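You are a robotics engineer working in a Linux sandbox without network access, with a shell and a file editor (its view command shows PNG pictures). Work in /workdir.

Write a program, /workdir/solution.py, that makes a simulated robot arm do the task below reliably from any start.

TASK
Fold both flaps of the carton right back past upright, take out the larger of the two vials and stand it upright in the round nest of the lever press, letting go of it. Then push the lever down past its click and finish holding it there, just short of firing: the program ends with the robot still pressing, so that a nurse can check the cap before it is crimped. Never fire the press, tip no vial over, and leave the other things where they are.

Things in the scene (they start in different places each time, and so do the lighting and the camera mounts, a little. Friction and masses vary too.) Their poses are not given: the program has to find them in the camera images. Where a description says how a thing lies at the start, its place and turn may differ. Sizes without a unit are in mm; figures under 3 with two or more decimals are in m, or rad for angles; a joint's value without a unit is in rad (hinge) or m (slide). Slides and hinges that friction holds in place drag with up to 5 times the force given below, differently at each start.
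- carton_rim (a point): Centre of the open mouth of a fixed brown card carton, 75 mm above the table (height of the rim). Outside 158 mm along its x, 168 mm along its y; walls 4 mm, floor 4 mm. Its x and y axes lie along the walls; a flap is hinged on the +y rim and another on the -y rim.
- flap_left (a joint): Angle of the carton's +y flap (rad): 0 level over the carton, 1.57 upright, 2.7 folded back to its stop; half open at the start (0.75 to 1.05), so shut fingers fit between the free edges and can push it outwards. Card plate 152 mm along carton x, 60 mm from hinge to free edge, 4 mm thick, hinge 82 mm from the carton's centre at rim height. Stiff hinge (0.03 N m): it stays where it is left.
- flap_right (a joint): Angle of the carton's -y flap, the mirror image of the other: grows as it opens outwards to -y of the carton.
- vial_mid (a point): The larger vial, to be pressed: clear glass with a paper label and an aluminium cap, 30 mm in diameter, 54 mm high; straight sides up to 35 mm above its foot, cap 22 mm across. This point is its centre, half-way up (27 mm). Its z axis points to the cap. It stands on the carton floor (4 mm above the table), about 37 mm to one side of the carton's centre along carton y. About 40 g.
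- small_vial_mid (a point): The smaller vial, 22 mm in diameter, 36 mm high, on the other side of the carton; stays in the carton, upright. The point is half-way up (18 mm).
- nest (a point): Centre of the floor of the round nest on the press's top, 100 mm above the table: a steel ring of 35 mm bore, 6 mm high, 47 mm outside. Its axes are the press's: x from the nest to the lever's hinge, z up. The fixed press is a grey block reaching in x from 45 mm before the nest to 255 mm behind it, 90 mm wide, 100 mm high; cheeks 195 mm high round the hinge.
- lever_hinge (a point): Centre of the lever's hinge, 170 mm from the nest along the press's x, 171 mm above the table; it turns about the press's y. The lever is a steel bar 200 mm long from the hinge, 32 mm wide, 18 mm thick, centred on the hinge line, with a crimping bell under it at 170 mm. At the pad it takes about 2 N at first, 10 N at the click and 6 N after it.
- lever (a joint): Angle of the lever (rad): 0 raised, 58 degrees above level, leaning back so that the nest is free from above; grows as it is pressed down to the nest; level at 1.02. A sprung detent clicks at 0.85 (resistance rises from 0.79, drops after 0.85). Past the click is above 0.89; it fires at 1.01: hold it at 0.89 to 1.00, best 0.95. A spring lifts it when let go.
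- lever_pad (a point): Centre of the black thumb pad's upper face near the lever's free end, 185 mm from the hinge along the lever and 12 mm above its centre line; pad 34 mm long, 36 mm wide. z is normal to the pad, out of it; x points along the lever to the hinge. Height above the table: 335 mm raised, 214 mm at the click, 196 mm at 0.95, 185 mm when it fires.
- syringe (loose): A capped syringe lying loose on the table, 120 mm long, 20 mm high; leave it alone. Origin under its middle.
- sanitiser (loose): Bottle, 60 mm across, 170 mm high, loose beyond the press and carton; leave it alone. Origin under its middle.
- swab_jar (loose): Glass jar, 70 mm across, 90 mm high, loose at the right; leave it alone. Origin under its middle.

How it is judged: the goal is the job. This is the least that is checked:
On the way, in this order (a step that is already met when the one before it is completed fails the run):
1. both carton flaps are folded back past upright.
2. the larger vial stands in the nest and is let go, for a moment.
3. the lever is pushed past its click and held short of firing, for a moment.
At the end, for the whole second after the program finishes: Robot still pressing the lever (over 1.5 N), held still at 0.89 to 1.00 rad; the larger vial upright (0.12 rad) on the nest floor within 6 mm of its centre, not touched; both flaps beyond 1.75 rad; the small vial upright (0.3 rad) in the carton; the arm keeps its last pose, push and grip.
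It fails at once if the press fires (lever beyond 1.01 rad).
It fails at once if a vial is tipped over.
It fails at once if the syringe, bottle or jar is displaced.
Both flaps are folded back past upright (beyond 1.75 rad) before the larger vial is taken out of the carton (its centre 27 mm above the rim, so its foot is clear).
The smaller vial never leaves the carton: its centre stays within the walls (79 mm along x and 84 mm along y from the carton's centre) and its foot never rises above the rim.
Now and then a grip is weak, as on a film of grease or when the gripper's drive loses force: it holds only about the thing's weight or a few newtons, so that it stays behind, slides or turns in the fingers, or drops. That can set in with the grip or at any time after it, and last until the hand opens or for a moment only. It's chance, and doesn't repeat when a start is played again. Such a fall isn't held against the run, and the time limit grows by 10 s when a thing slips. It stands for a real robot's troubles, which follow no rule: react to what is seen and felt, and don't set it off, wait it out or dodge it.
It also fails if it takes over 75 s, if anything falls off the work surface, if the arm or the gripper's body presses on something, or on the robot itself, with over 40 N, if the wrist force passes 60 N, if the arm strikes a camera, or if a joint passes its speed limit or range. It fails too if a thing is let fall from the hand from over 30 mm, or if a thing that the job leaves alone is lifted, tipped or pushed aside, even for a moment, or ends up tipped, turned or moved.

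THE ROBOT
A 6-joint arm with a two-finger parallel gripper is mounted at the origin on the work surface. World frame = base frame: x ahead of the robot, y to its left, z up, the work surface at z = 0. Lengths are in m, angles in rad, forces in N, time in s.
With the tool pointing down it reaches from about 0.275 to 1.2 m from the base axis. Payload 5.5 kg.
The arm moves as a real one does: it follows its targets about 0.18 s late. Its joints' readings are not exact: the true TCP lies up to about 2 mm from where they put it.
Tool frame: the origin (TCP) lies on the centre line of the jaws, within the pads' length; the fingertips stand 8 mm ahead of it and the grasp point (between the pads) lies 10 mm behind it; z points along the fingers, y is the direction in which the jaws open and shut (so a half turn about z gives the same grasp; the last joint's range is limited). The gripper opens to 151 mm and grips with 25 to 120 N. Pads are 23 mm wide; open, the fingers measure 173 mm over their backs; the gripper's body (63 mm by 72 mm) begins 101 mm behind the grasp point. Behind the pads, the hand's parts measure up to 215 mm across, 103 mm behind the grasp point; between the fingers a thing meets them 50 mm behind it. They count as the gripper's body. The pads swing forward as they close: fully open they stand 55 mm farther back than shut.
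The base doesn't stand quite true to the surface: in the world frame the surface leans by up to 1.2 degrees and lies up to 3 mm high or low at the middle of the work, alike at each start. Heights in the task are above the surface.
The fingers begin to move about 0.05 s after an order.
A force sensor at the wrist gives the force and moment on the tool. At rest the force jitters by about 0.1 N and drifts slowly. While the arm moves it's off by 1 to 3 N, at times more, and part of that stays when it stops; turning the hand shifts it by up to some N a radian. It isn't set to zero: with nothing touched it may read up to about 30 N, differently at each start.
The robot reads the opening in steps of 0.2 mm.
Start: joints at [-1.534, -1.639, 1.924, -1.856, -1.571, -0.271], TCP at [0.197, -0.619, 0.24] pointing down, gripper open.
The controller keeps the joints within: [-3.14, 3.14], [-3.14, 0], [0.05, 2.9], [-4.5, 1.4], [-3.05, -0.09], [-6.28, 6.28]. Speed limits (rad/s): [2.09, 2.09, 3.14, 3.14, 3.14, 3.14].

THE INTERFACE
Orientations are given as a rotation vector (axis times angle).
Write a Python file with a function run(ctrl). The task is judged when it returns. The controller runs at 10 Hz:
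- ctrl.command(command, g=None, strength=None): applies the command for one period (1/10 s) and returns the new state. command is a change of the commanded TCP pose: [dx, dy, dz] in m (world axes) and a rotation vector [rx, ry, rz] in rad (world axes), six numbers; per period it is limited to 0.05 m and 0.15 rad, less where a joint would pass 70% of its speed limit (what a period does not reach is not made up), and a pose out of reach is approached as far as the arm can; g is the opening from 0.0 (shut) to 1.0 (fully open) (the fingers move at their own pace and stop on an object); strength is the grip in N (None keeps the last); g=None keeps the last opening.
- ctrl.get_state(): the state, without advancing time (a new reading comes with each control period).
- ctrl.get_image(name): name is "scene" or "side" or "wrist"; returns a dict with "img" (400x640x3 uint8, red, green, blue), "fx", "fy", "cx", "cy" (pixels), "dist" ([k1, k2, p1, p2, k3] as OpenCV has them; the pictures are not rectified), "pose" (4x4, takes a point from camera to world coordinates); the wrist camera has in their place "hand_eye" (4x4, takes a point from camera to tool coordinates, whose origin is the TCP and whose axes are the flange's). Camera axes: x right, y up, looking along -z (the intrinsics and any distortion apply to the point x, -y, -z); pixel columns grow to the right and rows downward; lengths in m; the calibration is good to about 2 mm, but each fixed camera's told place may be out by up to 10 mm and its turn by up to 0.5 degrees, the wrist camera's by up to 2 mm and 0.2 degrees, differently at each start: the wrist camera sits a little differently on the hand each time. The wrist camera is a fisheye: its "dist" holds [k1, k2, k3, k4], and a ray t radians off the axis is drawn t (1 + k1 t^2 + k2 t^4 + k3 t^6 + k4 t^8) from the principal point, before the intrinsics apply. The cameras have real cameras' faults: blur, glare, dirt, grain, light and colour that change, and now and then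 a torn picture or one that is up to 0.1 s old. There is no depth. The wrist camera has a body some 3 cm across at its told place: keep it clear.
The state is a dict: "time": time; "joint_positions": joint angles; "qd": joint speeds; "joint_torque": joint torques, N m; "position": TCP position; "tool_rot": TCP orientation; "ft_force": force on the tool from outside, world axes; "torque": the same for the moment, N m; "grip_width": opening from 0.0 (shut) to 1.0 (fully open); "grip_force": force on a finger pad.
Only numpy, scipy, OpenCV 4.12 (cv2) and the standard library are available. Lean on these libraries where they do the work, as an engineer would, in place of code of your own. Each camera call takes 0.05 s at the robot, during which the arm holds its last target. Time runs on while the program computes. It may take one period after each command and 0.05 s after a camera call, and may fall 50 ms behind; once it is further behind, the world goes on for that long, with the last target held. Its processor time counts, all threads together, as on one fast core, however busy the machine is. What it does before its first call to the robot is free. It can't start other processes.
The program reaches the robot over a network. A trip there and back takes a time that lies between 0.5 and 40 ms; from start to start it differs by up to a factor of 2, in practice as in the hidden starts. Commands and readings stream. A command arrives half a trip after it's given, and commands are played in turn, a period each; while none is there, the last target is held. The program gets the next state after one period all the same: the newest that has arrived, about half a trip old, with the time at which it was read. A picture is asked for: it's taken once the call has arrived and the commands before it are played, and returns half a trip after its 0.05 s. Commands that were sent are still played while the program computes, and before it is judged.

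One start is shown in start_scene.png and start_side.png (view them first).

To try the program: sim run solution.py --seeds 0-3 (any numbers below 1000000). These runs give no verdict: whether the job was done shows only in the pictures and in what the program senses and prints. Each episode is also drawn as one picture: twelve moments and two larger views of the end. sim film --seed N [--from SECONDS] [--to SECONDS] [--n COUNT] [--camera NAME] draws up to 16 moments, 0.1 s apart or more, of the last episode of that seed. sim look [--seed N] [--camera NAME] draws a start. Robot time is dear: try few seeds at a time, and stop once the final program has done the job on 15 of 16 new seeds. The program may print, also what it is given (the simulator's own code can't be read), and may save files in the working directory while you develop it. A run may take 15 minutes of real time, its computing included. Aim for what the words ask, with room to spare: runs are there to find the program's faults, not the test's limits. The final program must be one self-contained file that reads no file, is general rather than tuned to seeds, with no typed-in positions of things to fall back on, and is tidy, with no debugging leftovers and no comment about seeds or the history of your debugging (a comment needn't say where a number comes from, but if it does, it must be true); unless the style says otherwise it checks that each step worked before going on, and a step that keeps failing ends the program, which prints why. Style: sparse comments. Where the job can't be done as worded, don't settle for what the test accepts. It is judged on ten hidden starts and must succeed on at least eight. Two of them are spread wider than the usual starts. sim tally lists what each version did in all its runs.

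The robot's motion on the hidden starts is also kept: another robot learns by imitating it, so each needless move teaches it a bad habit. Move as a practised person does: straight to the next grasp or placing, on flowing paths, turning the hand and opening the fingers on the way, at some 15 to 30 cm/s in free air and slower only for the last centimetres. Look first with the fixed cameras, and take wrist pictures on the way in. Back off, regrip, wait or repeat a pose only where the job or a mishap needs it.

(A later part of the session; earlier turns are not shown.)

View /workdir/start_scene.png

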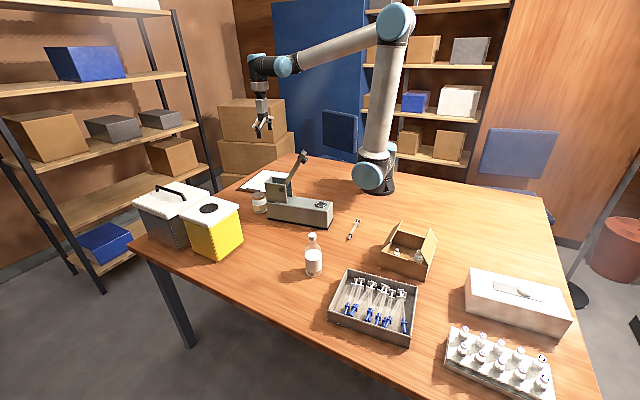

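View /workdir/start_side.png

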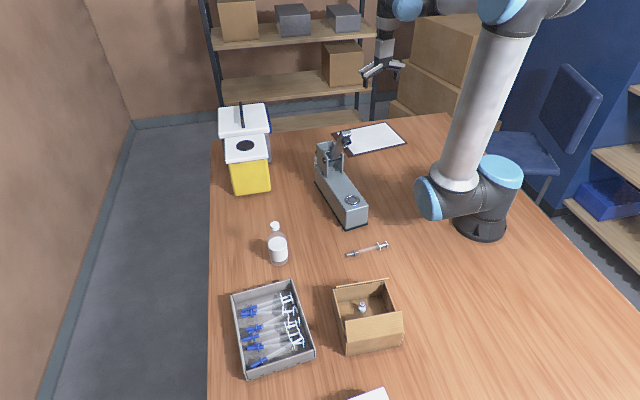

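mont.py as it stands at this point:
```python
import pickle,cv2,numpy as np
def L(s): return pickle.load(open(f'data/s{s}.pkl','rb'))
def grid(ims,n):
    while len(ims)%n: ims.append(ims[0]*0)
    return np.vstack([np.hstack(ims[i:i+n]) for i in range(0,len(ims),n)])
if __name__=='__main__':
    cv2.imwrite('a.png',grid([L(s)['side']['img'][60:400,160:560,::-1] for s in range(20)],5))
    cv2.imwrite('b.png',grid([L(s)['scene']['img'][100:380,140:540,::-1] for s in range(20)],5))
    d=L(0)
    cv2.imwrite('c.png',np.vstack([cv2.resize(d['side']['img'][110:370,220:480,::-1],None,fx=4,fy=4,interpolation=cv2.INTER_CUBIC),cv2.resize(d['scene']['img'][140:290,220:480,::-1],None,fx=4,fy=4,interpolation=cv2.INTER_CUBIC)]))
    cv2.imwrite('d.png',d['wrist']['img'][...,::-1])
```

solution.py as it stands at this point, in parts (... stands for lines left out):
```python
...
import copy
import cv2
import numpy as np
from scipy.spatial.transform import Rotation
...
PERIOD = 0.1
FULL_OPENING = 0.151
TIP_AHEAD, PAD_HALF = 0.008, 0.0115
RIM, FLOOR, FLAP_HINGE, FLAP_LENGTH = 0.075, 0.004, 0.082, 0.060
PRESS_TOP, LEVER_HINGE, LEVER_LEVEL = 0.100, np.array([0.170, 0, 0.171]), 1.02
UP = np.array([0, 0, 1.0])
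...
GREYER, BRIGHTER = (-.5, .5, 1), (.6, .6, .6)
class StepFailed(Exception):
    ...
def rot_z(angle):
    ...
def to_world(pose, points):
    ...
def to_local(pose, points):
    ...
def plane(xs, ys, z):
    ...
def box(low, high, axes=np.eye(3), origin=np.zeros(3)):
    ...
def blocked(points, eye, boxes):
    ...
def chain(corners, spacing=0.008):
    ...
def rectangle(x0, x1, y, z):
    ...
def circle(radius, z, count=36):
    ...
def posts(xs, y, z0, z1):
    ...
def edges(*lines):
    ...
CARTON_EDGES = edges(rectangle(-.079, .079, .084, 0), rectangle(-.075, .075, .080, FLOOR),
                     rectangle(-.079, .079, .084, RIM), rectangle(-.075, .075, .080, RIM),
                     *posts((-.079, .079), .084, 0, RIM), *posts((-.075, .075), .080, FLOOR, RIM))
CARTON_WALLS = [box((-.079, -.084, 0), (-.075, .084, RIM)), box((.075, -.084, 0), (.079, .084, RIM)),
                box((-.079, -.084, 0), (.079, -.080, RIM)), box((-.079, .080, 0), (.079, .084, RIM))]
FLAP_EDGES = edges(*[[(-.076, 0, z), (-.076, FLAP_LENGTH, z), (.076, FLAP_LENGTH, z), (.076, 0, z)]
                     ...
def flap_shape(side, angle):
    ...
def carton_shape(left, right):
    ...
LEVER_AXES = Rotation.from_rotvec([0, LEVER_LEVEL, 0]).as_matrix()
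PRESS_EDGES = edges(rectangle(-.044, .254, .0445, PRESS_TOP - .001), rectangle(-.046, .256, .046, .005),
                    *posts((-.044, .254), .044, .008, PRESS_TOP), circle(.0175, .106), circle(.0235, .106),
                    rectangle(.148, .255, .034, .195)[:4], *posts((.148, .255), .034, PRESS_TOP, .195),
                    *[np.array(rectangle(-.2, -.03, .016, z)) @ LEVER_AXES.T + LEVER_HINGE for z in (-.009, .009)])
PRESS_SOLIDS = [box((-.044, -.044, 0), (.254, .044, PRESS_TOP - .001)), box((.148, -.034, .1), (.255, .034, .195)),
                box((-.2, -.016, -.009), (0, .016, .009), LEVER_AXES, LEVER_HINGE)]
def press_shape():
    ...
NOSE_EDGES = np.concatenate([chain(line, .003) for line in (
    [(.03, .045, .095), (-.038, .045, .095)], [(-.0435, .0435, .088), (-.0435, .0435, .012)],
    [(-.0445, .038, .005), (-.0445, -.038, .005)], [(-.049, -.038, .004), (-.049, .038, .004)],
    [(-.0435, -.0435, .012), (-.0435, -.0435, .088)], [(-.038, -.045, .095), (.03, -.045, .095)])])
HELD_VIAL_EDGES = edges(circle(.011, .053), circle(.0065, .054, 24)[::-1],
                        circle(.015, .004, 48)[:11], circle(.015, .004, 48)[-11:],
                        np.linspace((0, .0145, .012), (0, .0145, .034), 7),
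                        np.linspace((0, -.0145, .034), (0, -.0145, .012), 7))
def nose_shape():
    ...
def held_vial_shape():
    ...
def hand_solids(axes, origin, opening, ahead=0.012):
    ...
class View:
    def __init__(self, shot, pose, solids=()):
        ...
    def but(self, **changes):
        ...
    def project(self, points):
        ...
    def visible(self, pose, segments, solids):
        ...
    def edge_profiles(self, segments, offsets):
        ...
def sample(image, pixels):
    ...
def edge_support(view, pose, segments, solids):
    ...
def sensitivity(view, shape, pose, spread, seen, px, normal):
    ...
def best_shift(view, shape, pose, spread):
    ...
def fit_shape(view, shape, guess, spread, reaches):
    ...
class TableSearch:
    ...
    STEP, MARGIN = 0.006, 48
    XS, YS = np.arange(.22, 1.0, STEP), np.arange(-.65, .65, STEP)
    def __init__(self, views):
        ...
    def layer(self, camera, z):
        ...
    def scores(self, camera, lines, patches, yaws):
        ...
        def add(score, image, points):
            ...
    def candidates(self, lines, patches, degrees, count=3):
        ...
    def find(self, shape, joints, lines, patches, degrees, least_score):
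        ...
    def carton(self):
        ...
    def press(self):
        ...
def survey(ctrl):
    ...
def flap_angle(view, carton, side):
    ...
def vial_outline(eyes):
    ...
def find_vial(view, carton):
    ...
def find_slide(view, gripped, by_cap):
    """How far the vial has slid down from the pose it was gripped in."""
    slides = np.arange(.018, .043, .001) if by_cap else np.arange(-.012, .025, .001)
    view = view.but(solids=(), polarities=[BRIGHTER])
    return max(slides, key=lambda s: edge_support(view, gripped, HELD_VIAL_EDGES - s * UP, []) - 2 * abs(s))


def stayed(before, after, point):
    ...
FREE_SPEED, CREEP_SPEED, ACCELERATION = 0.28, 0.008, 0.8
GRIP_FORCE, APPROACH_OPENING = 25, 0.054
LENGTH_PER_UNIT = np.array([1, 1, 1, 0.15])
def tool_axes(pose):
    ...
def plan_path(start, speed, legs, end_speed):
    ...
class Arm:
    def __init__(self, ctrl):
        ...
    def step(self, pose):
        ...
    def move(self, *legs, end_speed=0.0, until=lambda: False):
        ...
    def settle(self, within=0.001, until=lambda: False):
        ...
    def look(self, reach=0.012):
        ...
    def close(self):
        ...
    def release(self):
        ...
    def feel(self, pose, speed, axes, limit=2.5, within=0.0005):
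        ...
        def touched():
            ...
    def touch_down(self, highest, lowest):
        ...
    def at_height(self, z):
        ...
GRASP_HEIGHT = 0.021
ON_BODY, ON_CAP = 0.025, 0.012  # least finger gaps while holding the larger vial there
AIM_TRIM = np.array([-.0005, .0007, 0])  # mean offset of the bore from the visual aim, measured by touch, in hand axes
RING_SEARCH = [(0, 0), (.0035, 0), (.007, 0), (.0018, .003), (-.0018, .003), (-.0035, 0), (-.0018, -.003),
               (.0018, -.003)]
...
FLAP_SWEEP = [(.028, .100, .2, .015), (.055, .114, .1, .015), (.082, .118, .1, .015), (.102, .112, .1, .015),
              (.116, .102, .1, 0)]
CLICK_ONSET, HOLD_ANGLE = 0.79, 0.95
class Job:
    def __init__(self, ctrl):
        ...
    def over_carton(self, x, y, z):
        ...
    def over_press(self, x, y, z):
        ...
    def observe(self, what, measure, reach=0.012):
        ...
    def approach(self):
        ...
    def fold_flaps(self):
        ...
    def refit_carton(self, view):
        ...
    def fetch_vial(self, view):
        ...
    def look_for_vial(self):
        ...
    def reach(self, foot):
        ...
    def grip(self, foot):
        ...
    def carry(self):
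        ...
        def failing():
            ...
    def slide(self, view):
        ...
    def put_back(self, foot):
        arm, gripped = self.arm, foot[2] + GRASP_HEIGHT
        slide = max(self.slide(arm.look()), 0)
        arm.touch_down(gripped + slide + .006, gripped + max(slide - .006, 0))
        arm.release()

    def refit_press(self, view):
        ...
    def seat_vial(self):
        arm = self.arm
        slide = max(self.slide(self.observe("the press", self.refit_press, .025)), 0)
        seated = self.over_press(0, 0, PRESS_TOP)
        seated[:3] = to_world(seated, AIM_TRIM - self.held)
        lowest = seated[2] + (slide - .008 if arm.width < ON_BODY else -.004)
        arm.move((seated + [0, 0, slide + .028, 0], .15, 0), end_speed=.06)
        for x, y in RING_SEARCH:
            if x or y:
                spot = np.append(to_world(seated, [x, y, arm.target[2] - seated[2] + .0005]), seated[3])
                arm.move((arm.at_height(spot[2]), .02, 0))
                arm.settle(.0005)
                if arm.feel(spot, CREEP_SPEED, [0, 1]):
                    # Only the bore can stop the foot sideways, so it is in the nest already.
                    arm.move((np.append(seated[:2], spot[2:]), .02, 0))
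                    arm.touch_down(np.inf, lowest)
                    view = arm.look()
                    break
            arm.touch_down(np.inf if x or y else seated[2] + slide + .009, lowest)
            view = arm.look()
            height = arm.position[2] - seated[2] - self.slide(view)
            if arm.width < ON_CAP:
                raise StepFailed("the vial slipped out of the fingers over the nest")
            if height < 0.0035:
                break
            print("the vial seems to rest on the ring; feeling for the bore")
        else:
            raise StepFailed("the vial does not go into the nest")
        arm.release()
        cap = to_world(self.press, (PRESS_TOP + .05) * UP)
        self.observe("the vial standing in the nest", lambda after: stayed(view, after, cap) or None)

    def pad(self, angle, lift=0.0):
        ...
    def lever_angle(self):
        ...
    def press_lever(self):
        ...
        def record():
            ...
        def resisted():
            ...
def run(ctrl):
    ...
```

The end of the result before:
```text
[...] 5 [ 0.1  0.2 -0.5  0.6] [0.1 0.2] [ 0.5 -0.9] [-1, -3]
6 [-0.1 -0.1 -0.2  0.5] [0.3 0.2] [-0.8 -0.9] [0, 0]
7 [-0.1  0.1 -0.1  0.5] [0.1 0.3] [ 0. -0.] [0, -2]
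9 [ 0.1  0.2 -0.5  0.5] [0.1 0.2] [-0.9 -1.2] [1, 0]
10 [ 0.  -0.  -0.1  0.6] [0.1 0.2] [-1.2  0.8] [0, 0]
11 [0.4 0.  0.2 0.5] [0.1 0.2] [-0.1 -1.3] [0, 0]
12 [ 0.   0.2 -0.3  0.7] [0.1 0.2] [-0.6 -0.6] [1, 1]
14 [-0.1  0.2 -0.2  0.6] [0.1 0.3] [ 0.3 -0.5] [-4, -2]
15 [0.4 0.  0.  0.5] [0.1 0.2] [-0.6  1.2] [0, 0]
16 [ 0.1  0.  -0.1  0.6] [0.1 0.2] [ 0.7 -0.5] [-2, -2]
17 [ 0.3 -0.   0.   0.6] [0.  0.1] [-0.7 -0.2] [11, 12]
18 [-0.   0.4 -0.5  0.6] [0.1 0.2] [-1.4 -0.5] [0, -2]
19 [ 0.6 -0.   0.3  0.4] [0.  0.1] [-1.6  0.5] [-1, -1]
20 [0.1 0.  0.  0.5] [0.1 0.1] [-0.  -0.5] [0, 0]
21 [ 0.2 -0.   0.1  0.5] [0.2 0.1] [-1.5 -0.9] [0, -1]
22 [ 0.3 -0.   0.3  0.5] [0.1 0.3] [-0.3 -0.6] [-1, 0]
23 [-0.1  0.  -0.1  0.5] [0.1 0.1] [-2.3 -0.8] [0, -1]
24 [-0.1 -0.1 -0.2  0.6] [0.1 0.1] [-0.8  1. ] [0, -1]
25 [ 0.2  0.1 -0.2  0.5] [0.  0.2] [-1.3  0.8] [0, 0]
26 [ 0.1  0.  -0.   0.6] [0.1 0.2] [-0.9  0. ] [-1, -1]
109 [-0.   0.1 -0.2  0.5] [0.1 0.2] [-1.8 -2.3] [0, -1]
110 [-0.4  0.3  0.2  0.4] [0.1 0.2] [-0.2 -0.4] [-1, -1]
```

```bash
cd /workdir; python3 - <<'E'
s=open('solution.py').read()
a="    return max(slides, key=lambda s: edge_support(view, gripped, HELD_VIAL_EDGES - s * UP, []) - 2 * abs(s))\n"
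assert a in s
s=s.replace(a,a.replace("return max","slide = max")+"    return 0.0 if -0.005 < slide < 0 else slide\n").replace("from the pose it was gripped in.","from the pose it was gripped in; a slight rise is taken as noise.")
open('solution.py','w').write(s)
E
sim run solution.py --seeds 109-110 | grep -v 'printed\|drawn'
```

View /workdir/pics/part_0_106.png

```text
seed 109: ran (23.56 s, 0.64 s of it while the program computed)
  peaks (forces smoothed over 0.04 s; joint_speed as a share of its limit): {'wrist_N': 13.14, 'joint_speed': 0.28}
    flaps at 2.42 and 2.50 rad
    holding the lever past its click at 0.94 rad with 5.8 N
seed 110: ran (22.67 s, 0.58 s of it while the program computed)
  peaks (forces smoothed over 0.04 s; joint_speed as a share of its limit): {'wrist_N': 13.82, 'joint_speed': 0.24}
    flaps at 2.46 and 2.42 rad
    holding the lever past its click at 0.94 rad with 6.1 N
2 run
```

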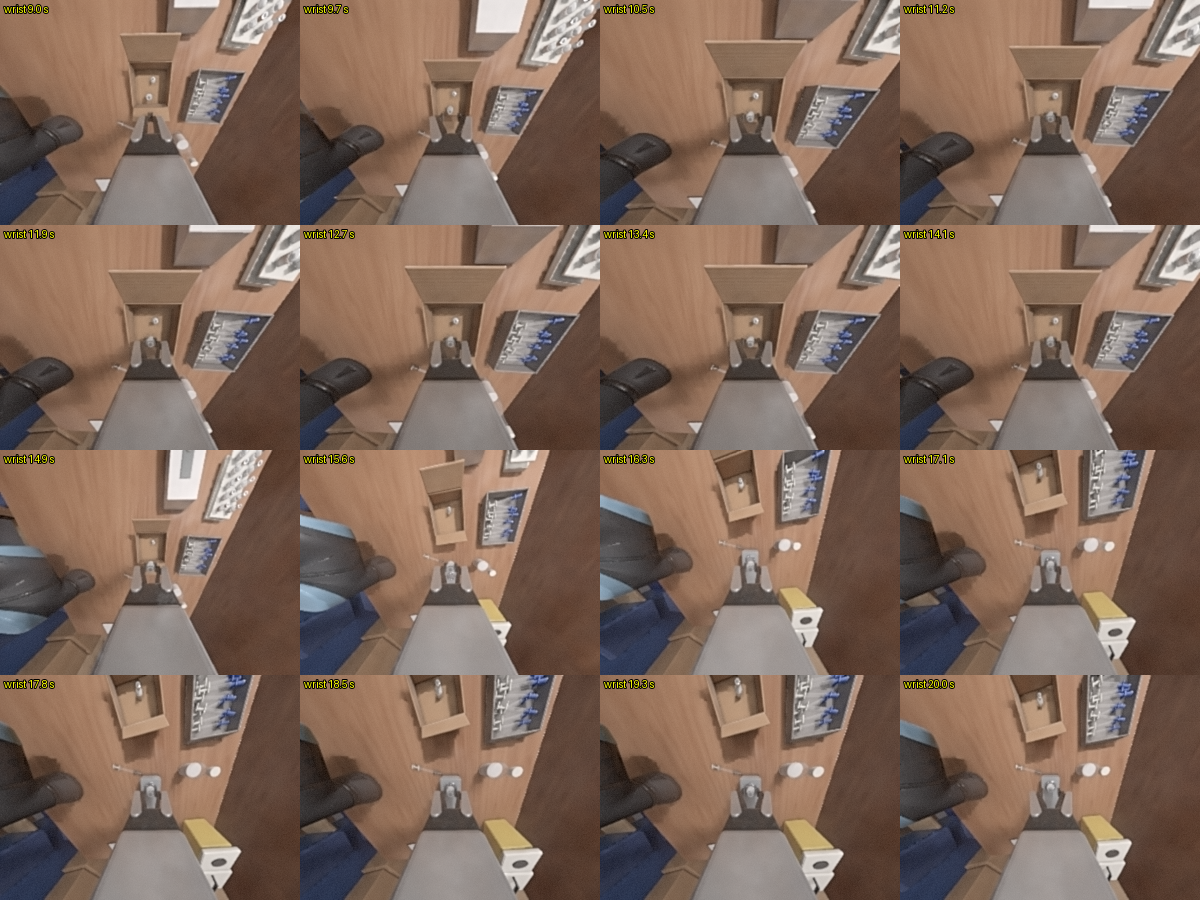

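```bash
cd /workdir; for r in 200-207 208-215; do sim run solution.py --seeds $r | grep -v 'printed\|drawn' | sed 's/peaks (.*): //'; done; sim tally | tail -1; python3 - <<'E'
from mont import *; import glob
ims=[]
for s in range(200,216):
    i=cv2.imread(glob.glob(f'pics/film_*_{s}.png')[0])[675:];c=cv2.resize(i[130:430,790:1040],None,fx=1.6,fy=1.6,interpolation=cv2.INTER_CUBIC);cv2.putText(c,str(s),(5,25),0,.8,(0,0,0),2);ims.append(c)
cv2.imwrite('a.png',grid(ims,4))
E
grep -n 'DBG\|seed\|open(\|pickle' solution.py; awk 'length>120' solution.py; for w in $(grep -oP '^\s*def \K\w+|\b[A-Z][A-Z_]{2,}\b' solution.py | sort -u); do [ $(grep -ow -- $w solution.py | wc -l) -lt 2 ] && echo once $w; done
```

View /workdir/a.png

```text
seed 200: ran (25.11 s, 0.61 s of it while the program computed)
  {'wrist_N': 19.9, 'joint_speed': 0.32}
    flaps at 2.30 and 2.50 rad
    holding the lever past its click at 0.94 rad with 7.3 N
seed 201: ran (23.22 s, 0.61 s of it while the program computed)
  {'wrist_N': 17.33, 'joint_speed': 0.25}
    flaps at 2.34 and 2.54 rad
    holding the lever past its click at 0.94 rad with 6.1 N
seed 202: ran (23.87 s, 0.56 s of it while the program computed)
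  {'wrist_N': 16.11, 'joint_speed': 0.33}
    flaps at 2.30 and 2.50 rad
    holding the lever past its click at 0.94 rad with 6.2 N
seed 203: ran (23.38 s, 0.57 s of it while the program computed)
  {'wrist_N': 11.92, 'joint_speed': 0.26}
    flaps at 2.34 and 2.58 rad
    holding the lever past its click at 0.94 rad with 5.7 N
seed 204: ran (23.62 s, 0.74 s of it while the program computed)
  {'wrist_N': 16.29, 'joint_speed': 0.28}
    flaps at 2.38 and 2.58 rad
    holding the lever past its click at 0.94 rad with 6.2 N
seed 205: ran (25.01 s, 0.63 s of it while the program computed)
  {'wrist_N': 13.87, 'joint_speed': 0.36}
    flaps at 2.38 and 2.54 rad
    the grip is weak; gripping again
    holding the lever past its click at 0.94 rad with 6.2 N
seed 206: ran (23.33 s, 0.49 s of it while the program computed)
  {'wrist_N': 14.38, 'joint_speed': 0.29}
    flaps at 2.38 and 2.54 rad
    holding the lever past its click at 0.94 rad with 4.9 N
seed 207: ran (23.22 s, 0.62 s of it while the program computed)
  {'wrist_N': 22.19, 'joint_speed': 0.31}
    flaps at 2.54 and 2.46 rad
    holding the lever past its click at 0.94 rad with 6.3 N
8 run
seed 208: ran (22.72 s, 0.59 s of it while the program computed)
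  {'wrist_N': 13.57, 'joint_speed': 0.32}
    flaps at 2.42 and 2.46 rad
    holding the lever past its click at 0.94 rad with 5.4 N
seed 209: ran (23.57 s, 0.53 s of it while the program computed)
  {'wrist_N': 14.23, 'joint_speed': 0.38}
    flaps at 2.34 and 2.50 rad
    holding the lever past its click at 0.94 rad with 5.4 N
seed 210: ran (23.97 s, 0.57 s of it while the program computed)
  {'wrist_N': 13.34, 'joint_speed': 0.27}
    flaps at 2.34 and 2.42 rad
    holding the lever past its click at 0.94 rad with 5.5 N
seed 211: ran (23.97 s, 0.56 s of it while the program computed)
  {'wrist_N': 23.51, 'joint_speed': 0.3}
    flaps at 2.30 and 2.46 rad
    holding the lever past its click at 0.94 rad with 5.9 N
seed 212: ran (25.86 s, 0.62 s of it while the program computed)
  {'wrist_N': 19.51, 'joint_speed': 0.29}
    flaps at 2.26 and 2.54 rad
    the grip is weak; gripping again
    holding the lever past its click at 0.94 rad with 6.4 N
seed 213: ran (22.27 s, 0.72 s of it while the program computed)
  {'wrist_N': 13.64, 'joint_speed': 0.29}
    flaps at 2.34 and 2.50 rad
    holding the lever past its click at 0.94 rad with 5.2 N
seed 214: ran (23.15 s, 0.74 s of it while the program computed)
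  {'wrist_N': 16.32, 'joint_speed': 0.35}
    flaps at 2.34 and 2.50 rad
    holding the lever past its click at 0.94 rad with 6.2 N
seed 215: ran (27.37 s, 0.71 s of it while the program computed)
  {'wrist_N': 22.67, 'joint_speed': 0.28}
    flaps at 2.38 and 2.50 rad
    the grip is weak; gripping again
    holding the lever past its click at 0.94 rad with 5.3 N
8 run
version 17, solution.py as it stands: 18 runs, on seeds 109-110,200-215; peak wrist force 24 N, highest fall 0 mm, largest shift of a thing to be left alone 0 mm
once BORDER_CONSTANT
once BORDER_REPLICATE
once INTER_LINEAR
once RGB
once TM_CCOEFF_NORMED
once run
```

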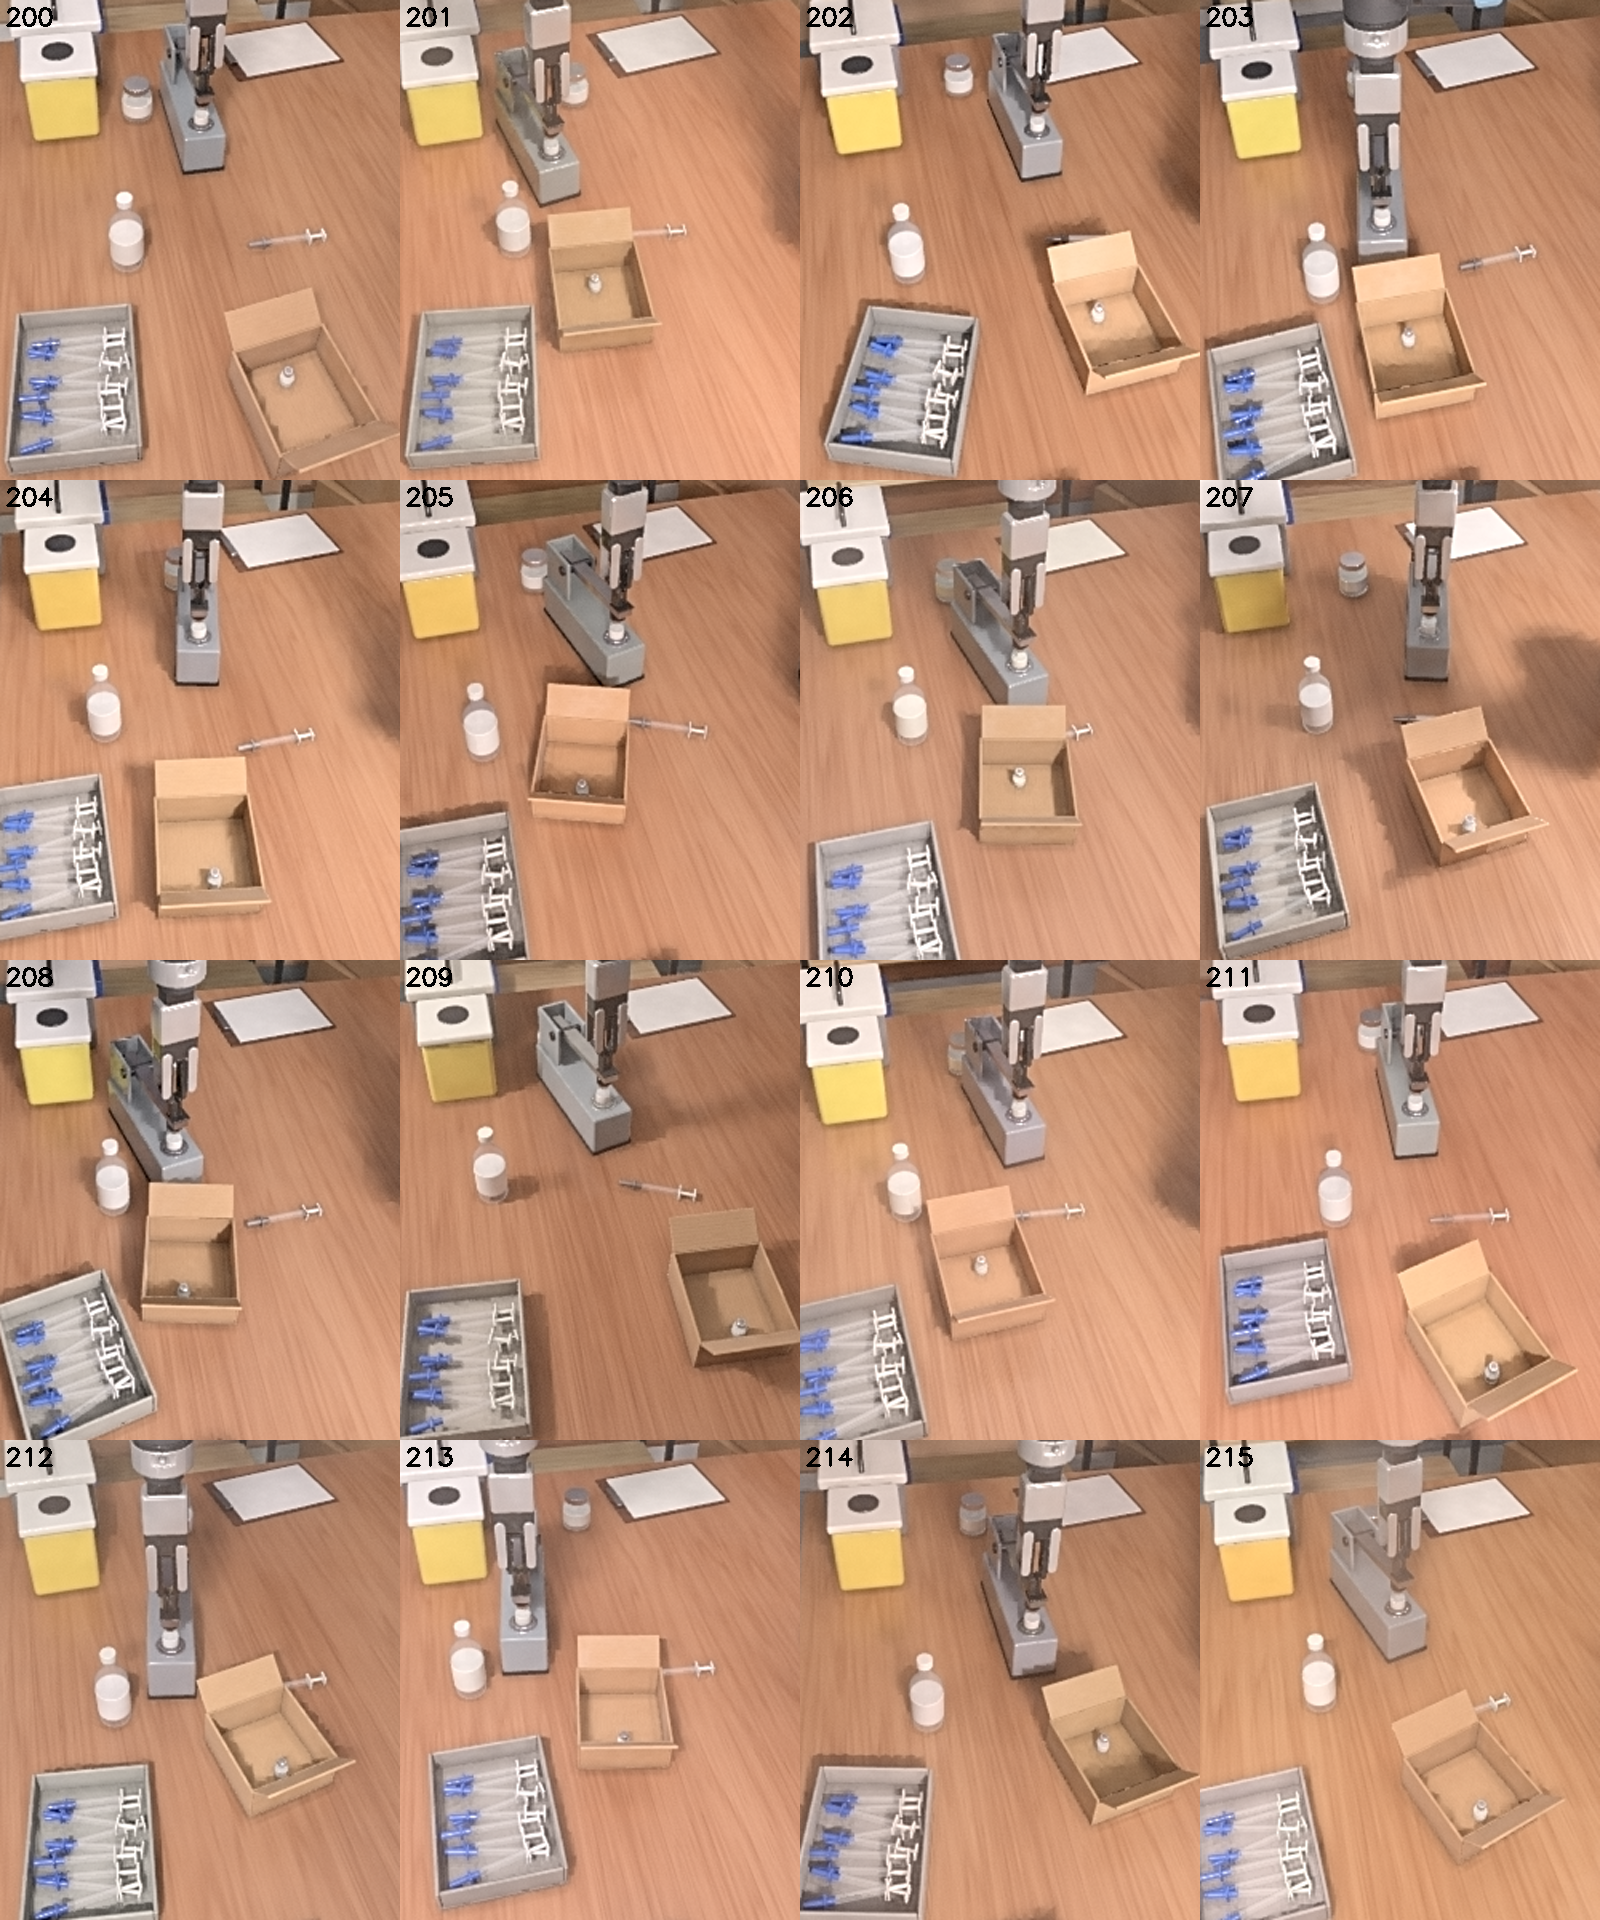

